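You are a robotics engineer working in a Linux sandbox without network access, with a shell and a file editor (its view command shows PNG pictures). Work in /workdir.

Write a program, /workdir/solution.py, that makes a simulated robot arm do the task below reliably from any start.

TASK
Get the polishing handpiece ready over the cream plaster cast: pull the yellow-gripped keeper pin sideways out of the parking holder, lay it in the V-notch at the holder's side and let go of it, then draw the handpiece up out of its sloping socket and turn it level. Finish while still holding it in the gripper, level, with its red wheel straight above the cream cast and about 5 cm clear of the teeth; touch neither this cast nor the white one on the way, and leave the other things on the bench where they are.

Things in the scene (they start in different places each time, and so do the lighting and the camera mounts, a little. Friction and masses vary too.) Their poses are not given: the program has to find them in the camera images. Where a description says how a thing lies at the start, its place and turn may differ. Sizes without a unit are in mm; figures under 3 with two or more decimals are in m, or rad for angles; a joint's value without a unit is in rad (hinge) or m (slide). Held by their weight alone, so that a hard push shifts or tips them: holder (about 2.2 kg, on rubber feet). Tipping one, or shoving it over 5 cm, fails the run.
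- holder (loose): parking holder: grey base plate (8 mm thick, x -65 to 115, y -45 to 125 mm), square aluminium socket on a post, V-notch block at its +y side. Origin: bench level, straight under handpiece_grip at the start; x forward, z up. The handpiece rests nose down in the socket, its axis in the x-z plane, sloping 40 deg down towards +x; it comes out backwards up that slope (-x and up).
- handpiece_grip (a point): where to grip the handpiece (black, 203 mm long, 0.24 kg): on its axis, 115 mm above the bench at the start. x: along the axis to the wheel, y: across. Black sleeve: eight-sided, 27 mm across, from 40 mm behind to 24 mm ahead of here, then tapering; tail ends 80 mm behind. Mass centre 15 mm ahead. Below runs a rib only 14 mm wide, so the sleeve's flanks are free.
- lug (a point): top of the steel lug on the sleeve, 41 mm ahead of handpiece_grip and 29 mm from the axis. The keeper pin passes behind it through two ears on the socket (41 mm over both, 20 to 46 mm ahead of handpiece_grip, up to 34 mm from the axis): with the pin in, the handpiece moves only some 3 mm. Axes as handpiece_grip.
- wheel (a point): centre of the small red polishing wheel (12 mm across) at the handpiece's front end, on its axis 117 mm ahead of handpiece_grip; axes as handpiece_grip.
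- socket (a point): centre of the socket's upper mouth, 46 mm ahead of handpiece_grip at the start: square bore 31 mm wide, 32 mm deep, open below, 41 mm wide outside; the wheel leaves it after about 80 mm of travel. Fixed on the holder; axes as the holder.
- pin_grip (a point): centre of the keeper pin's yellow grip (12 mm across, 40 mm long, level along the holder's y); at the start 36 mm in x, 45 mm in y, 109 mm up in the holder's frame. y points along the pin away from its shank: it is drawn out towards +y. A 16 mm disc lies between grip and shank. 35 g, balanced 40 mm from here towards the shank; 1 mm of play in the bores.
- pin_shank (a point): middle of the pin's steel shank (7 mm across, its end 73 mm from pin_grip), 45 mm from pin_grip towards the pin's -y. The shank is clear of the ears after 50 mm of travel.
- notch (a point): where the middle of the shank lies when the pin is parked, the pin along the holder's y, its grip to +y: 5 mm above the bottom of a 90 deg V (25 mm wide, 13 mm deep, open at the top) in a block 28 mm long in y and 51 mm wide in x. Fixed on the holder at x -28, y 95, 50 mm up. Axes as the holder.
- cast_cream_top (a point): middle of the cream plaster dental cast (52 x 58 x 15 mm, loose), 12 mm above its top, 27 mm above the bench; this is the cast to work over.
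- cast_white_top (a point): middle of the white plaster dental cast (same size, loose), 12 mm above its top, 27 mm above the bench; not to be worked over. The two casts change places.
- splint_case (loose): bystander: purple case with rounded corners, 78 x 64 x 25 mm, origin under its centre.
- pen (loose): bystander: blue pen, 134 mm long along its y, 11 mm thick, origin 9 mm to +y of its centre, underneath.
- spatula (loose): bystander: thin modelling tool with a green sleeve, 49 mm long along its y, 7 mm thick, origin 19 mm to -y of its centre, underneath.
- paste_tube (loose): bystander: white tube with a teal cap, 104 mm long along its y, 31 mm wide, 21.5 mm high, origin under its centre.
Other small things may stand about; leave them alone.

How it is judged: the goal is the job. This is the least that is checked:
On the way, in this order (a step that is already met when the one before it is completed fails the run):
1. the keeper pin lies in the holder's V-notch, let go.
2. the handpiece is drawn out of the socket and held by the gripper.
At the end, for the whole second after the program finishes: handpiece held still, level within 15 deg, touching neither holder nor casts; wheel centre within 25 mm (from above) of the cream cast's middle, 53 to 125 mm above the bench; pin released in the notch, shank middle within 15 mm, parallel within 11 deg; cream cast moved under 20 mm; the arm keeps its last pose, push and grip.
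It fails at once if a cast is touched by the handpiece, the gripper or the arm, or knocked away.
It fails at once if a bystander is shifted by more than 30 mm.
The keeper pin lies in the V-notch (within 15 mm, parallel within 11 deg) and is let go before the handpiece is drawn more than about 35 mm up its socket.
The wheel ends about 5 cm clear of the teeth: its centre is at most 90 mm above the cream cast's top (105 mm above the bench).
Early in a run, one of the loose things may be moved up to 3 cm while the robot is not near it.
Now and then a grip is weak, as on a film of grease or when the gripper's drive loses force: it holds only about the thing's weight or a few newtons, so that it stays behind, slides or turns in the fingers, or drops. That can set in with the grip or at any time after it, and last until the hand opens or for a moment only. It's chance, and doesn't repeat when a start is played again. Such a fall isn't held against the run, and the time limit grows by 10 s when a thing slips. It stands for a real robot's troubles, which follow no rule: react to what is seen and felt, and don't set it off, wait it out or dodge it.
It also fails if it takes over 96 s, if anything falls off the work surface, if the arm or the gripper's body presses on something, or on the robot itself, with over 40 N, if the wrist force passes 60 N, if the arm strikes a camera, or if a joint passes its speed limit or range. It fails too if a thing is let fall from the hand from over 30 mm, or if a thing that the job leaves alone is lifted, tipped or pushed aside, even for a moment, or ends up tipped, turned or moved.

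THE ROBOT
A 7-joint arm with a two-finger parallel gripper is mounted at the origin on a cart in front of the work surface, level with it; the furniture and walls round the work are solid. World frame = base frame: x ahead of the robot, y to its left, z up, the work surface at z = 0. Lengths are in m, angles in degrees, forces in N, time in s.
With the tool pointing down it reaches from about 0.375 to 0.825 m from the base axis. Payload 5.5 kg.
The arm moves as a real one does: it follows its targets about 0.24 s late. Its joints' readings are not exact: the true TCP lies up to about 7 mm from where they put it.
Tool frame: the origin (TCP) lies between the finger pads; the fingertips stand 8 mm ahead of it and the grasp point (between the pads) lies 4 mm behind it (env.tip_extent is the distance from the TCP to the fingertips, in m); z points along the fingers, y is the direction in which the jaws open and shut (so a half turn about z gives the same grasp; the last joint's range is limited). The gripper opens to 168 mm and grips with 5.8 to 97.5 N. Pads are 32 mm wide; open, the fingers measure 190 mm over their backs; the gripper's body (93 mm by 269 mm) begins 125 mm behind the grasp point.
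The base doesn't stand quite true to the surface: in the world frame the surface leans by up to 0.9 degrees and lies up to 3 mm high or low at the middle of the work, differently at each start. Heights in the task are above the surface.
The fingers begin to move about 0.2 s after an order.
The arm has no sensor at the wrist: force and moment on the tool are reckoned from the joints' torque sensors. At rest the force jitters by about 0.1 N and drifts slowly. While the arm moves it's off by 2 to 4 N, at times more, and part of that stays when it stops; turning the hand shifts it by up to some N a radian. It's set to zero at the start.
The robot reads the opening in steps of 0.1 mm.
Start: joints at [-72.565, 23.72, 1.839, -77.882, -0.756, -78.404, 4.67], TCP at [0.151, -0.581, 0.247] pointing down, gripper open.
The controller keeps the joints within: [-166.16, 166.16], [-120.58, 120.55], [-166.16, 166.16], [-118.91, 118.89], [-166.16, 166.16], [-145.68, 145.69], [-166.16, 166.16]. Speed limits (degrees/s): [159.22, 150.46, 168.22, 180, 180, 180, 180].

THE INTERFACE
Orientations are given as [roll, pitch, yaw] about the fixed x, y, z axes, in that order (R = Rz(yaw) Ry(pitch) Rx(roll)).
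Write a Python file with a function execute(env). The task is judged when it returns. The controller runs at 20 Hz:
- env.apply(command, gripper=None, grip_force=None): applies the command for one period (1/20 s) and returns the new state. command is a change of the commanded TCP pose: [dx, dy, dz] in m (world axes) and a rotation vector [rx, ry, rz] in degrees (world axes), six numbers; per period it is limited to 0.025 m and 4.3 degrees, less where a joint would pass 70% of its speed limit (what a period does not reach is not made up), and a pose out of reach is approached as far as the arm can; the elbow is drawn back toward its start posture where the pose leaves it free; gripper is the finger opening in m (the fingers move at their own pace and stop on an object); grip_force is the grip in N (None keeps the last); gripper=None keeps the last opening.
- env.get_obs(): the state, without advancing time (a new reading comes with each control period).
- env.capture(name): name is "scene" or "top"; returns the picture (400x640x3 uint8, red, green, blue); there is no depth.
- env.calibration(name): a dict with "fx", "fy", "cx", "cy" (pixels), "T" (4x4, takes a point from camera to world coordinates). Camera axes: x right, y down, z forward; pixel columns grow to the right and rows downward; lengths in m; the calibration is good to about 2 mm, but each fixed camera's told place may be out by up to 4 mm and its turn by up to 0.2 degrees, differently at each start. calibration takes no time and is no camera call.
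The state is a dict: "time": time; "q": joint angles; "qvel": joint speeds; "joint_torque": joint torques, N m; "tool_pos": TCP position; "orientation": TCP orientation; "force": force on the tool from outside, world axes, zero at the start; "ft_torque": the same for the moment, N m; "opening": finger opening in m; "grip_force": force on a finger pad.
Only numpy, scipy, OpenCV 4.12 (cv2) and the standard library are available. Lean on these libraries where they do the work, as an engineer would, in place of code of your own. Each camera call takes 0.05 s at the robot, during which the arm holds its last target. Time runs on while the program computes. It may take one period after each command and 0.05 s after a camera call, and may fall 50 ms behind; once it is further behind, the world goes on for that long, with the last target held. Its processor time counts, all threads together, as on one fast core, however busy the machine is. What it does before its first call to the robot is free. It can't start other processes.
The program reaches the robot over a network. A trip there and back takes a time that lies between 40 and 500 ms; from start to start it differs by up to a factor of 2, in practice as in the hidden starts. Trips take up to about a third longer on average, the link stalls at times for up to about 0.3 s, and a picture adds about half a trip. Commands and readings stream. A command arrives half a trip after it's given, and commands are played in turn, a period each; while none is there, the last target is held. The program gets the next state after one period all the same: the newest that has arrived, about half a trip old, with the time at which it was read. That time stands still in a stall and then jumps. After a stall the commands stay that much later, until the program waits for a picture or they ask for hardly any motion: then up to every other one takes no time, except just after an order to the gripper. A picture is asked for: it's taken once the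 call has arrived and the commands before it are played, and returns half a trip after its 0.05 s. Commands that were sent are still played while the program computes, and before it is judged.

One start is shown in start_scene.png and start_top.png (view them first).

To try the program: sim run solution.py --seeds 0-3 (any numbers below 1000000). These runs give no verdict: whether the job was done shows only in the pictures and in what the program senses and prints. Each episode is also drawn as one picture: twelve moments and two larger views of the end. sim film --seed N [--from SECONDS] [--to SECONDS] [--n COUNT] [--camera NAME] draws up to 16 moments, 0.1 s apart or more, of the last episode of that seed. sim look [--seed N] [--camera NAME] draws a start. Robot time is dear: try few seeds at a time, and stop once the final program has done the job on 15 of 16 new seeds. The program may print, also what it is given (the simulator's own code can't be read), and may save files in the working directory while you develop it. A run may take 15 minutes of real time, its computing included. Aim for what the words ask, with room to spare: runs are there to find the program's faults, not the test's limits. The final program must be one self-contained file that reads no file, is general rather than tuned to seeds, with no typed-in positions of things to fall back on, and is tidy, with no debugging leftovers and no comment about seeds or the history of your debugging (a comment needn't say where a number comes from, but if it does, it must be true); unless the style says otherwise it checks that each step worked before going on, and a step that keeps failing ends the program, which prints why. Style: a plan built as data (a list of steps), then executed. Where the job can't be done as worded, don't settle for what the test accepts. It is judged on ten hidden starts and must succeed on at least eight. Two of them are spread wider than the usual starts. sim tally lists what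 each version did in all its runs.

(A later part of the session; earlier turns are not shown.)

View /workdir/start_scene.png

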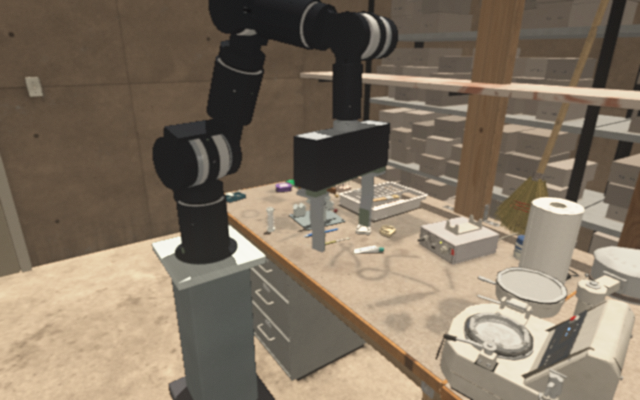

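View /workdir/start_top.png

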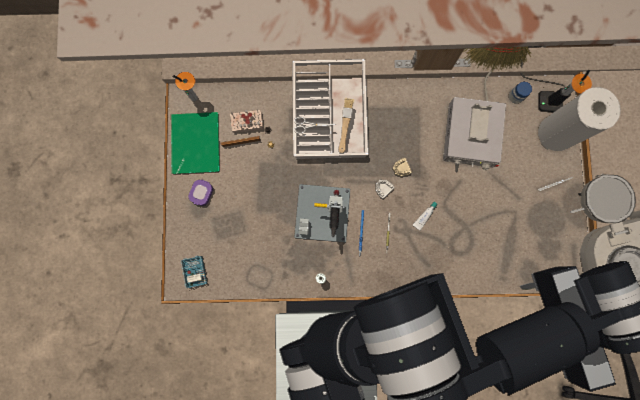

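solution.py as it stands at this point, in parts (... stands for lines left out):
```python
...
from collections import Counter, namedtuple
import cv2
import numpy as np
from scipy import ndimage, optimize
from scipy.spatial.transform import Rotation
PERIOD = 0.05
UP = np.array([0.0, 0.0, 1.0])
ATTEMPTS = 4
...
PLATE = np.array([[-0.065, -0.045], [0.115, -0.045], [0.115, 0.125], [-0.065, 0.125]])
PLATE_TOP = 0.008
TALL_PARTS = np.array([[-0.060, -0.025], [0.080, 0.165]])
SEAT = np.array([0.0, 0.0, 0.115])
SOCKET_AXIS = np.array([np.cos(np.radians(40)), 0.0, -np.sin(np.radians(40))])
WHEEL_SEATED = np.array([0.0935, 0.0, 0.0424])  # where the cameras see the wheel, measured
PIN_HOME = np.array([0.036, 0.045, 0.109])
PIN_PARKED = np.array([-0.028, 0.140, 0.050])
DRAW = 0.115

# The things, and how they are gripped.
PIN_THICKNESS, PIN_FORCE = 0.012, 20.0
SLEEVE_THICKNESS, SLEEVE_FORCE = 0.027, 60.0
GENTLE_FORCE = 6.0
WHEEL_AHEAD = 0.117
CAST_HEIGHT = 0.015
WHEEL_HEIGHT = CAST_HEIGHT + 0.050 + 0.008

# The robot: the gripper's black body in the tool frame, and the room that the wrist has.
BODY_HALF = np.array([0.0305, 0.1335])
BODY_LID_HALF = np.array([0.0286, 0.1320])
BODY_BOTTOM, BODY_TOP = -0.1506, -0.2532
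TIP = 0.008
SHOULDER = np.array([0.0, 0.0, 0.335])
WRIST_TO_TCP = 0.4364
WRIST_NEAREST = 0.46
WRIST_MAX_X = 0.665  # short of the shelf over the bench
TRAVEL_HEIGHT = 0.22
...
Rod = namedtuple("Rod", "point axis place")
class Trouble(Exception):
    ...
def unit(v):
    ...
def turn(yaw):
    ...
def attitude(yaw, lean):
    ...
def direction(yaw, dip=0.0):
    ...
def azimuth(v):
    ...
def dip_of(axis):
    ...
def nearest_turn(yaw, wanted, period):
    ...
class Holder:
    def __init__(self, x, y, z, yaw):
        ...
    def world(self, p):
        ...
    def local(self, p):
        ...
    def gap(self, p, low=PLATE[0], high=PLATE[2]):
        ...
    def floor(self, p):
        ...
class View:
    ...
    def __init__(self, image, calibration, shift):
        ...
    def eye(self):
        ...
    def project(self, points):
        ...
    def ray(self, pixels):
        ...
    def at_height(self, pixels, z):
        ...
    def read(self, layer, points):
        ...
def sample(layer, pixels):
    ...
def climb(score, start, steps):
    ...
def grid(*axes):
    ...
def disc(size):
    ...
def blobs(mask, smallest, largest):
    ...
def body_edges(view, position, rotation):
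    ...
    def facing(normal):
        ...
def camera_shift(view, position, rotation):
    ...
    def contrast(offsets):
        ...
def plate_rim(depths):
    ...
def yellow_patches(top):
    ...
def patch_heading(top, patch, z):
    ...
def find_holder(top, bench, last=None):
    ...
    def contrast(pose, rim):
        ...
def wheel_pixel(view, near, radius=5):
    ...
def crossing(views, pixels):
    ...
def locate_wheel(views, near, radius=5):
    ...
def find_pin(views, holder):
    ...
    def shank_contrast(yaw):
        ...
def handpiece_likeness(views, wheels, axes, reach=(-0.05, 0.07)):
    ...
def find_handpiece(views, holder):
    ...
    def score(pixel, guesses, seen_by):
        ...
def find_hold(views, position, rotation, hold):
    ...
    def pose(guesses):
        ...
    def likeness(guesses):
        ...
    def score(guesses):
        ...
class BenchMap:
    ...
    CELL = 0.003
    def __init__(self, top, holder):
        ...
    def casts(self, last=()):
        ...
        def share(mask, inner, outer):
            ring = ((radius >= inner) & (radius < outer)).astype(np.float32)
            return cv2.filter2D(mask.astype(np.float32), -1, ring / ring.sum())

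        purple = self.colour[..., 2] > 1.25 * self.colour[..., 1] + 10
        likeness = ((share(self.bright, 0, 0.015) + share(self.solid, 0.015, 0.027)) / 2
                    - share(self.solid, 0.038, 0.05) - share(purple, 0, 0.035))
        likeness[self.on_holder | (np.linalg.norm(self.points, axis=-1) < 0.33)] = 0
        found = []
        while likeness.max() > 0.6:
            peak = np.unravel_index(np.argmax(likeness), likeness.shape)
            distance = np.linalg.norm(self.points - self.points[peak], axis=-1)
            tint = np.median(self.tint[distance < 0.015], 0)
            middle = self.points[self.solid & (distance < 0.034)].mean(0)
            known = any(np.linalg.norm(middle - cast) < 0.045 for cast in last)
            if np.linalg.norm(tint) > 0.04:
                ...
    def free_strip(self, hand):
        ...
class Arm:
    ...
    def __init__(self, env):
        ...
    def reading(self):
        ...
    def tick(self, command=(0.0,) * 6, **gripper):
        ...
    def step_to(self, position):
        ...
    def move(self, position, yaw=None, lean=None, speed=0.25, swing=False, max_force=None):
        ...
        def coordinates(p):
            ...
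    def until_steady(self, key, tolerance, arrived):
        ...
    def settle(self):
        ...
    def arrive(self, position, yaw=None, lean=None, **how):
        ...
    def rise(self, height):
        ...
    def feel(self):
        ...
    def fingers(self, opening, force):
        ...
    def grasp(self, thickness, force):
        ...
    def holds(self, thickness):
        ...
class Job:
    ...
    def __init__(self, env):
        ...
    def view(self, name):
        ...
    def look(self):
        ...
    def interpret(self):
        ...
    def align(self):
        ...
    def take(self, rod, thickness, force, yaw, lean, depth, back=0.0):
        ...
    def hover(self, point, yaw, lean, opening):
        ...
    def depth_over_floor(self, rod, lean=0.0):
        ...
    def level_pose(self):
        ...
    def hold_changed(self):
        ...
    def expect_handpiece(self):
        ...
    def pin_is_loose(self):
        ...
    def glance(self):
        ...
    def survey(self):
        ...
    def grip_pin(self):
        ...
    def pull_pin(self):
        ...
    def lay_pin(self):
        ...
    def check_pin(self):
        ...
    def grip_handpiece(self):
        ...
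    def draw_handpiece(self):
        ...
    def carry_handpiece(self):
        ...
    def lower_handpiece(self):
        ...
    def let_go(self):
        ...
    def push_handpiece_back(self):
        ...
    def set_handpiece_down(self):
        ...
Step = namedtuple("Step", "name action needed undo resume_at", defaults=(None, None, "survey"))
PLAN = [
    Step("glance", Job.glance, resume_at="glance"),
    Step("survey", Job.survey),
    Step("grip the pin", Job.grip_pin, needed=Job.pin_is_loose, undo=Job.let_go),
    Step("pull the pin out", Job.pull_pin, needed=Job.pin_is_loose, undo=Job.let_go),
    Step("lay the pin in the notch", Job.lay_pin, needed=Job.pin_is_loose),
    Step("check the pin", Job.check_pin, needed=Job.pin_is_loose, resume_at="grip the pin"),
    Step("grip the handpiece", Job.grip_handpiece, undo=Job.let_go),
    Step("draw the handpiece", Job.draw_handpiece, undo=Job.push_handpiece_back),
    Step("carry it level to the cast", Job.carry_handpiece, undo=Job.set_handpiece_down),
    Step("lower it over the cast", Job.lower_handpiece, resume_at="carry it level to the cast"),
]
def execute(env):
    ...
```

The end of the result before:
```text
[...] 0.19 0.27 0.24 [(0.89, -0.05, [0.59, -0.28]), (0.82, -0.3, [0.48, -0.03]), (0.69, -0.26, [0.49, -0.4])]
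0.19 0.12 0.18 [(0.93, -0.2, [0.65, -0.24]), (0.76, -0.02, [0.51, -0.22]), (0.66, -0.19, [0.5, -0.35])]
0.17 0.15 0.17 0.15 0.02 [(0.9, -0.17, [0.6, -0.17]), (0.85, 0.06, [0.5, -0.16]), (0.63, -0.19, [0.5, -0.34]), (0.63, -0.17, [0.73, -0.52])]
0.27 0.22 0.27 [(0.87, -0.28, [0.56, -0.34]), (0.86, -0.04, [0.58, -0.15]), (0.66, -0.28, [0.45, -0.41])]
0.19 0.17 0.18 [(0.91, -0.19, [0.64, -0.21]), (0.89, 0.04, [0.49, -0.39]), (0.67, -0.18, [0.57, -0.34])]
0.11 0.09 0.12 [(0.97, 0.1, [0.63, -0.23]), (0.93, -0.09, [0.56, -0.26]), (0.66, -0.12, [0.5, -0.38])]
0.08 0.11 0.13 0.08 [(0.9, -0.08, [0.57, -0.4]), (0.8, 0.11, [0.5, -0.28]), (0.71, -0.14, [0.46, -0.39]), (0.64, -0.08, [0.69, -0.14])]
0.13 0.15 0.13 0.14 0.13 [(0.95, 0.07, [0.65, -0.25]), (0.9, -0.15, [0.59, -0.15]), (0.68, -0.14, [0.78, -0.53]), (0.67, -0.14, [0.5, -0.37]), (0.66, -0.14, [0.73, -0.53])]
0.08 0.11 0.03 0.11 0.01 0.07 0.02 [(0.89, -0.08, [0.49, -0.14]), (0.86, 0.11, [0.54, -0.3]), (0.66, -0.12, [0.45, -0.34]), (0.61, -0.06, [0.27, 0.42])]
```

```bash
cd /workdir; sed -i 's/SLEEVE_FORCE = 0.027, 60.0/SLEEVE_FORCE = 0.027, 80.0/; s/np.linalg.norm(tint) > 0.04/np.linalg.norm(tint) > 0.035/' solution.py; cat >> rec.py <<'E'
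_ex2=execute
def execute(env):
    global _r
    _o=_Rec.__init__
    def i(s,e):
        global _r; _o(s,e); _r=s
    _Rec.__init__=i
    try: _ex2(env)
    finally:
        f=0; ev=[]
        for c,k,o in _r.log:
            if k.get('grip_force'): f=k['grip_force']; t0=o['time']
            if f>10 and o['time']-t0>1 and 0.5<o['grip_force']<.7*f: ev.append((round(o['time'],1),round(o['grip_force'],1)))
        if ev: print('WEAK',ev[0],ev[-1])
        q=np.array([o['q'] for c,k,o in _r.log]); print('qmax',np.abs(q).max(0))
E
cat solution.py rec.py > dev.py; sim run dev.py --seeds 5-8
```

```text
seed 5: ran (43.03 s, 0.07 s of it while the program computed)
  peaks (forces smoothed over 0.04 s; joint_speed as a share of its limit): {'wrist_N': 9.48, 'joint_speed': 0.4}
  printed:
      0.0 s  glance: done
          find_pin ears [ 36.5  45.2 109. ] 90 [451.7  83.4   0. ] -7.5
      5.8 s  survey: done
          camera_shift 4.404758347623133 6.668889635803699 1.6340786009456654
          camera_shift -1.8754340431146321 2.0626776127925517 7.057680268459182
          find_pin ears [ 36.5  45.1 109. ] 90 [456.1  90.1   1.5] -7.5
     14.1 s  grip the pin: done
     16.9 s  pull the pin out: done
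     20.5 s  lay the pin in the notch: done
          find_pin notch [-27.5 137.7  50. ] 90 [456.1  90.2   1.5] -7.6
     23.8 s  check the pin: done
          find_handpiece socket [  0.   0. 115.] 0 40
     31.5 s  grip the handpiece: done
     34.2 s  draw the handpiece: done
          find_hold [ 1.2 -2.4 -2.7] dip -1.4 head -10
     38.4 s  carry it level to the cast: done
          find_hold [-0.1  0.7 -1.7] dip -2.2 head -10
     41.5 s  lower it over the cast: done
    key 0180
    qmax [ 72.6  36.4  30.5 113.8  14.8 103.9  68.1]
seed 6: ran (43.93 s)
  peaks (forces smoothed over 0.04 s; joint_speed as a share of its limit): {'wrist_N': 5.36, 'joint_speed': 0.68}
  printed:
      0.0 s  glance: done
          find_pin ears [ 38.   44.9 109. ] 90 [484.1 -49.    0. ] -4.3
      5.4 s  survey: done
          camera_shift 3.3491653010274125 4.914813868024788 0.7122290336667447
          camera_shift -2.031676964153739 2.0076363278977993 2.8984164571717876
          find_pin ears [ 37.9  44.9 109. ] 90 [487.1 -44.2   3.6] -4.2
     14.1 s  grip the pin: done
     16.9 s  pull the pin out: done
     20.8 s  lay the pin in the notch: done
          find_pin notch [-27.5 138.5  50. ] 90 [487.2 -44.1   3.6] -4.4
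     23.9 s  check the pin: done
          find_handpiece socket [  0.   0. 115.] 0 40
     31.5 s  grip the handpiece: done
     34.2 s  draw the handpiece: done
          find_hold [ 3.2  0.9 -2.8] dip -1.2 head 88
     39.5 s  carry it level to the cast: done
          find_hold [ 0.  -0.6 -0.3] dip -1.1 head 88
     42.5 s  lower it over the cast: done
    key 5967
    qmax [ 72.6  39.7  27.8 110.    7.7 105.6 126.8]
seed 7: ran (46.08 s, 0.06 s of it while the program computed)
  peaks (forces smoothed over 0.04 s; joint_speed as a share of its limit): {'wrist_N': 7.64, 'joint_speed': 0.69}
  printed:
      0.0 s  glance: done
          find_pin ears [ 35.8  44.2 109. ] 90 [463.8  54.8   0. ] -9.4
      5.8 s  survey: done
          camera_shift 2.890054081407495 5.666486727311487 1.0570423170399579
          camera_shift -2.6269692242342213 2.495945540495592 6.020483683624178
          find_pin ears [ 35.7  44.3 109. ] 90 [466.6  60.3   2.1] -9.4
     15.9 s  grip the pin: done
     18.6 s  pull the pin out: done
     22.1 s  lay the pin in the notch: done
          find_pin notch [-28.3 138.6  50. ] 90 [466.6  60.4   2.1] -9.4
     25.4 s  check the pin: done
          find_handpiece socket [  0.   0. 115.] 0 40
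     32.8 s  grip the handpiece: done
     35.6 s  draw the handpiece: done
          find_hold [ 3.2  1.9 -2.1] dip -1.4 head 88
     41.2 s  carry it level to the cast: done
          find_hold [-0.9  1.5  0.1] dip -1.8 head 88
     44.6 s  lower it over the cast: done
    key 4640
    qmax [ 72.6  37.1  29.9 106.5  10.3 104.5 125.7]
seed 8: stopped at 40.43 s: the force at the wrist passed 60 N (40.43 s, 0.06 s of it while the program computed)
  peaks (forces smoothed over 0.04 s; joint_speed as a share of its limit): {'wrist_N': 60.19, 'joint_speed': 0.42}
  printed:
      0.0 s  glance: done
          find_pin ears [ 37.8  46.  109. ] 90 [481.8 206.7   0. ] 9.8
      6.4 s  survey: done
          camera_shift 1.7341056913584563 7.7100371461295 1.9972684236400085
          camera_shift -3.1404643285439793 2.5020304504110857 3.9997358260852045
          find_pin ears [ 37.8  46.  109. ] 90 [483.8 214.6   0.5] 9.9
     15.3 s  grip the pin: done
     17.9 s  pull the pin out: done
     21.7 s  lay the pin in the notch: done
          find_pin notch [-27.2 139.3  50. ] 90 [483.7 214.8   0.5] 9.8
     25.1 s  check the pin: done
          find_handpiece socket [  0.   0. 115.] 0 40
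     33.9 s  grip the handpiece: done
     36.6 s  draw the handpiece: the handpiece has slipped
    WEAK (33.4, 9.8) (35.5, 9.8)
    qmax [ 72.6  42.7  32.2 107.4   8.1 109.4  74.1]
seed 5 drawn, picture: /workdir/pics/film_29_5.png
seed 6 drawn, picture: /workdir/pics/film_29_6.png
seed 7 drawn, picture: /workdir/pics/film_29_7.png
seed 8 drawn, picture: /workdir/pics/film_29_8.png
4 run
```

```bash
cd /workdir; sim film --seed 8 --from 33 --to 40.4 --n 12; ls -t data | head -3; ls -t pics | head -2; python3 - <<'E'
import pickle,glob,os,numpy as np
log,_=pickle.load(open('/workdir/data/r_4234.pkl','rb'))
for c,k,o in log:
    if 42.6<o['time']<45.5: print(round(o['time'],2),(o['tool_pos']*1e3).round(1),o['force'].round(1),round(o['opening']*1e3,1),round(o['grip_force']))
E
```

```text
picture: /workdir/pics/part_0_8.png
r_4640.pkl
r_5967.pkl
r_0180.pkl
part_0_8.png
film_29_8.png
42.67 [496.6 152.4 109.3] [ 3.6  9.1 -1.3] 27.3 12
42.73 [496.6 152.4 109.3] [ 2.8  8.9 -1. ] 27.3 12
42.77 [496.6 152.4 109.3] [ 2.8  8.5 -1.2] 27.3 12
42.83 [496.6 152.5 109.3] [ 2.8  8.5 -1.3] 27.3 12
42.87 [496.6 152.5 109.3] [ 2.7  8.6 -1.4] 27.3 12
42.92 [496.6 152.4 109.3] [ 2.7  8.6 -1.2] 27.3 12
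42.98 [496.6 152.4 109.3] [ 3.   8.8 -1.2] 27.3 12
43.02 [496.6 152.4 109.3] [ 3.2  8.9 -2.1] 27.3 12
43.07 [496.6 152.4 109.3] [ 3.8  8.9 -3.1] 27.3 12
43.12 [496.2 152.3 109.5] [ 3.2  9.6 -3.3] 27.3 12
43.17 [495.7 152.1 109.9] [ 3.3 10.3 -3.3] 27.3 12
43.23 [495.1 151.9 110.4] [ 2.6 10.4 -4. ] 27.3 12
43.27 [494.4 151.6 111.1] [ 2.7  9.9 -3.7] 27.3 12
43.33 [493.5 151.2 112. ] [ 3.2  9.7 -4.1] 27.3 12
43.37 [492.7 150.9 112.9] [ 3.4  9.6 -3.9] 27.3 12
43.42 [491.5 150.6 114.1] [ 4.2  8.4 -4.1] 27.3 12
43.47 [490.  150.2 115.4] [ 4.4  9.  -4.2] 27.3 12
43.52 [488.4 149.7 116.9] [ 4.2  9.5 -4.2] 27.3 12
43.57 [486.6 148.9 118.5] [ 4.2  9.3 -4.5] 27.3 12
43.62 [484.4 148.1 120.6] [ 3.7  9.3 -4.7] 27.3 12
43.67 [482.3 147.6 122.4] [ 3.8  8.3 -4.5] 27.3 12
43.72 [480.5 147.1 124.1] [ 4.4  7.3 -4.6] 27.3 12
43.77 [477.8 146.6 126.5] [ 4.5  7.3 -4.5] 27.3 12
43.82 [475.8 146.2 128.2] [ 5.2  7.3 -3.4] 27.3 12
43.87 [473.4 145.8 130.4] [ 7.   8.5 -6. ] 27.1 50
43.92 [470.3 145.3 133. ] [ 4.7  7.9 -3.8] 27.1 50
43.97 [467.9 144.8 135.1] [ 4.7  8.4 -3.1] 27.1 50
44.02 [465.1 144.  137.6] [ 5.6  8.7 -3. ] 27.1 50
44.07 [462.2 143.2 140.1] [ 6.2  9.3 -3.5] 27.1 50
44.12 [459.3 142.4 142.7] [ 6.8  8.8 -2.3] 27.1 50
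44.17 [455.9 141.4 145.7] [ 7.5  9.5 -2.9] 27.1 50
44.23 [453.  140.6 148.2] [ 7.6  9.9 -3. ] 27.1 50
44.27 [450.2 139.8 150.7] [ 8.7 10.1 -4.1] 27.1 50
44.33 [447.5 139.1 153.1] [ 8.5  9.7 -3.8] 27.1 50
44.37 [445.2 138.4 155.1] [ 8.1 10.1 -3.5] 27.1 50
44.42 [442.  137.6 157.9] [ 7.2 10.2 -2.8] 27.1 50
44.48 [439.4 136.9 160.2] [ 8.3 10.  -2.8] 27.1 50
44.52 [437.3 136.3 162. ] [ 8.   9.6 -3.9] 27.1 50
44.58 [434.4 135.5 164.5] [ 7.3  8.7 -4.8] 27.1 50
44.62 [431.8 134.8 166.6] [ 7.1  8.6 -4.8] 27.1 50
44.67 [429.8 134.2 168.2] [ 6.8  9.  -4.5] 27.1 50
44.73 [427.2 133.5 170.2] [ 6.1  8.9 -5. ] 27.1 50
44.77 [425.6 133.  171.5] [ 6.   8.9 -5.3] 27.1 50
44.82 [423.7 132.5 173. ] [ 6.   8.6 -4.8] 27.1 50
44.88 [421.8 132.  174.6] [ 5.5  7.9 -4. ] 27.1 50
44.92 [420.4 131.6 175.7] [ 5.3  8.2 -3.9] 27.1 50
44.98 [419.1 131.3 176.8] [ 5.5  7.8 -3.9] 27.1 50
45.02 [418.2 131.  177.5] [ 5.3  8.  -3.4] 27.1 50
45.07 [417.4 130.8 178.2] [ 4.9  8.3 -4.2] 27.1 50
45.12 [416.7 130.6 178.8] [ 4.6  8.  -4.5] 27.1 50
45.17 [416.1 130.4 179.2] [ 4.3  7.9 -3.7] 27.1 50
45.23 [415.8 130.4 179.5] [ 4.5  7.9 -3.8] 27.1 50
45.27 [415.6 130.3 179.6] [ 4.5  8.  -3.8] 27.1 50
45.32 [415.6 130.3 179.7] [ 4.8  8.1 -3.9] 27.1 50
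45.38 [415.5 130.3 179.7] [ 5.   8.1 -4. ] 27.1 50
45.42 [415.4 130.2 179.7] [ 5.4  8.2 -4. ] 27.1 50
45.47 [415.4 130.2 179.8] [ 5.2  8.4 -3.9] 27.1 50
```

View /workdir/pics/part_0_8.png

View /workdir/pics/film_29_8.png

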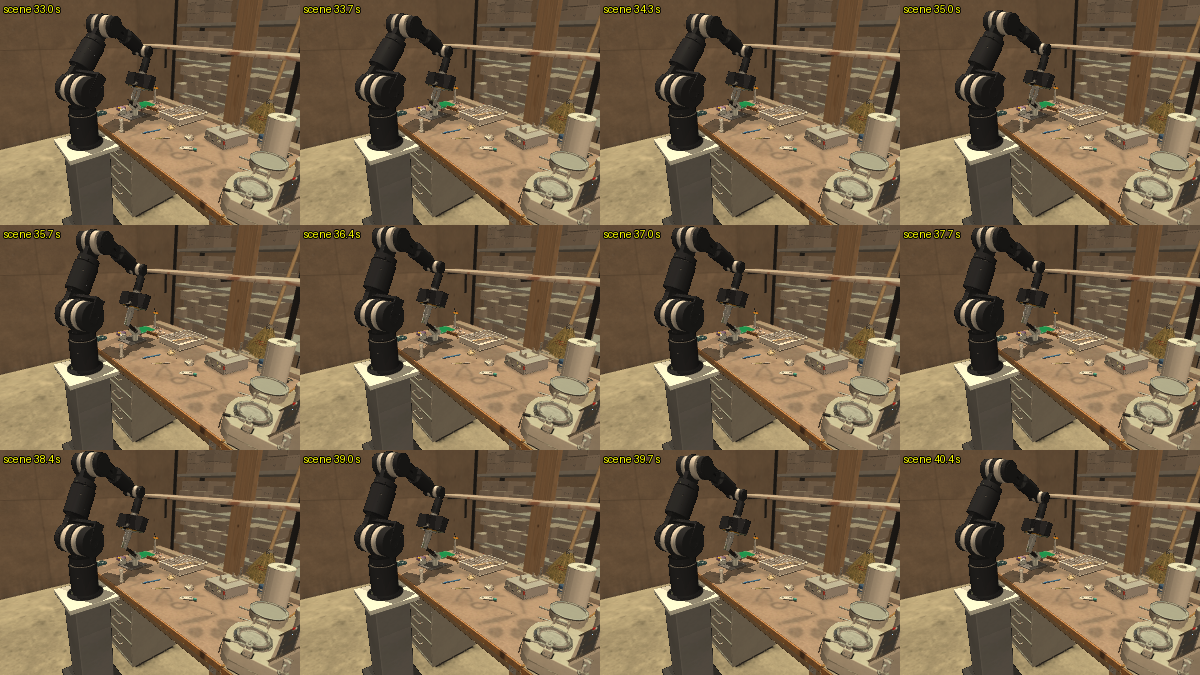

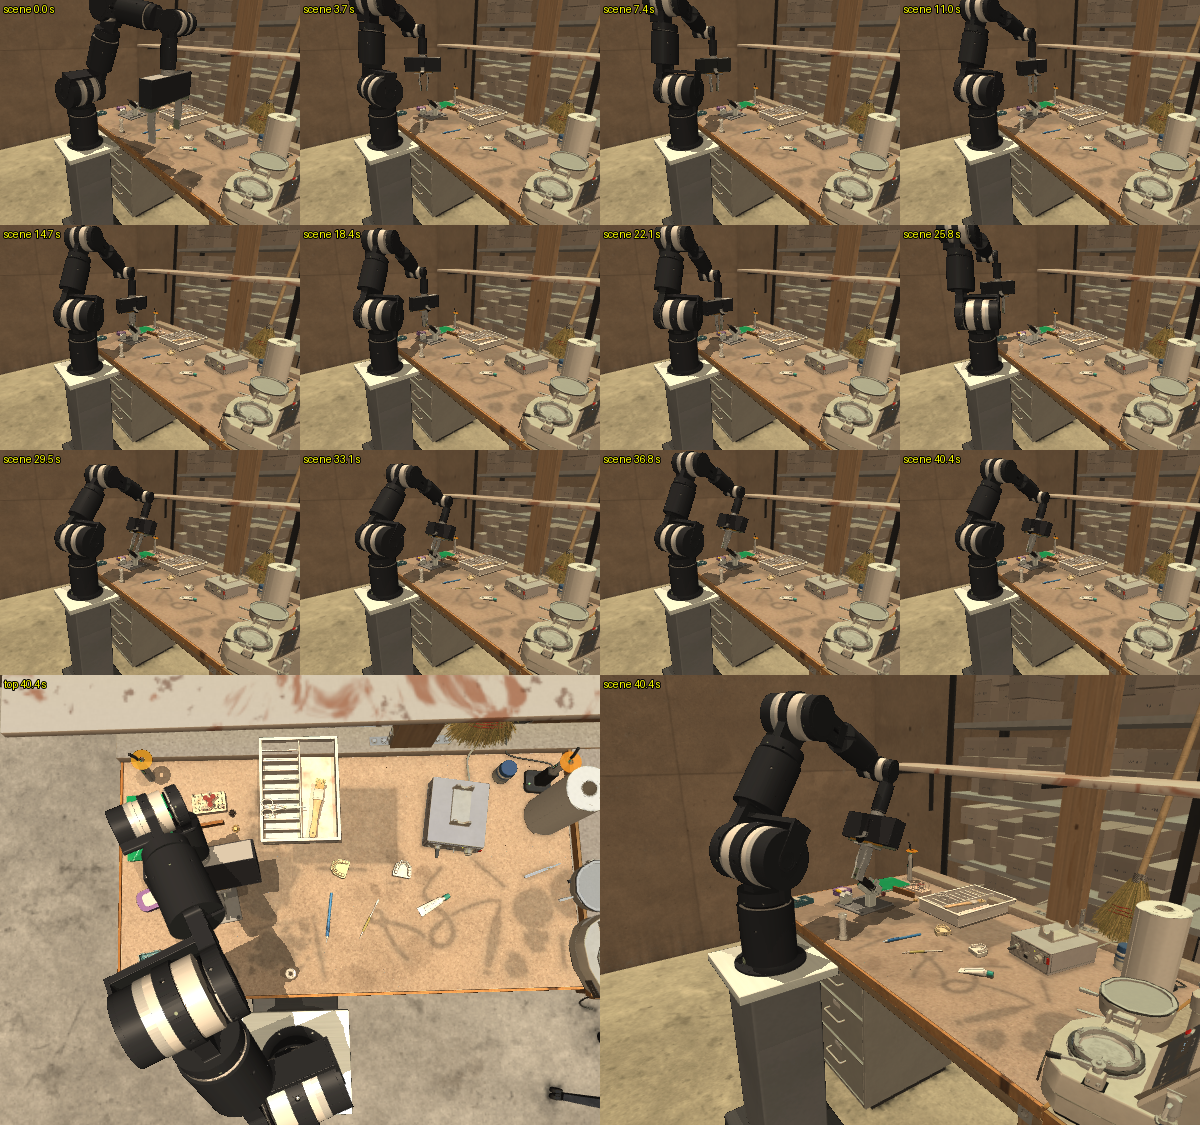

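```bash
cd /workdir; cat > t5.py <<'E'
import pickle
from solution import *
for k,i in (('2322',13),('2322',15),('4234',13),('4234',15)):
    log,pics=pickle.load(open('data/r_%s.pkl'%k,'rb')); n,im,c,o=pics[i]
    v=View(im,c,np.array([-5.8,2.5,.9])/1e3 if k=='2322' else np.array([-5,2.7,3.5])/1e3); R=Rotation.from_euler('xyz',o['orientation'],degrees=True)
    ax=direction(o['orientation'][2],40); g=o['tool_pos']-.008*R.apply(UP)
    a=np.arange(-.1,.101,.01)
    print(k,i,n,[int(x) for x in np.min([v.read(v.grey,g+a[:,None]*ax+dz*UP) for dz in(-.003,0,.003)],0)])
E
python3 t5.py
```

```text
2322 13 scene [91, 84, 65, 58, 57, 49, 41, 38, 49, 108, 119, 119, 94, 46, 79, 124, 151, 152, 142, 132, 135]
2322 15 scene [86, 88, 70, 57, 53, 45, 36, 35, 53, 118, 117, 115, 69, 37, 75, 48, 38, 40, 88, 124, 149]
4234 13 scene [102, 94, 75, 60, 50, 38, 28, 23, 24, 43, 108, 144, 120, 96, 58, 53, 67, 99, 109, 106, 90]
4234 15 scene [99, 100, 100, 100, 93, 62, 51, 50, 43, 65, 120, 136, 119, 83, 35, 21, 21, 25, 43, 36, 25]
```

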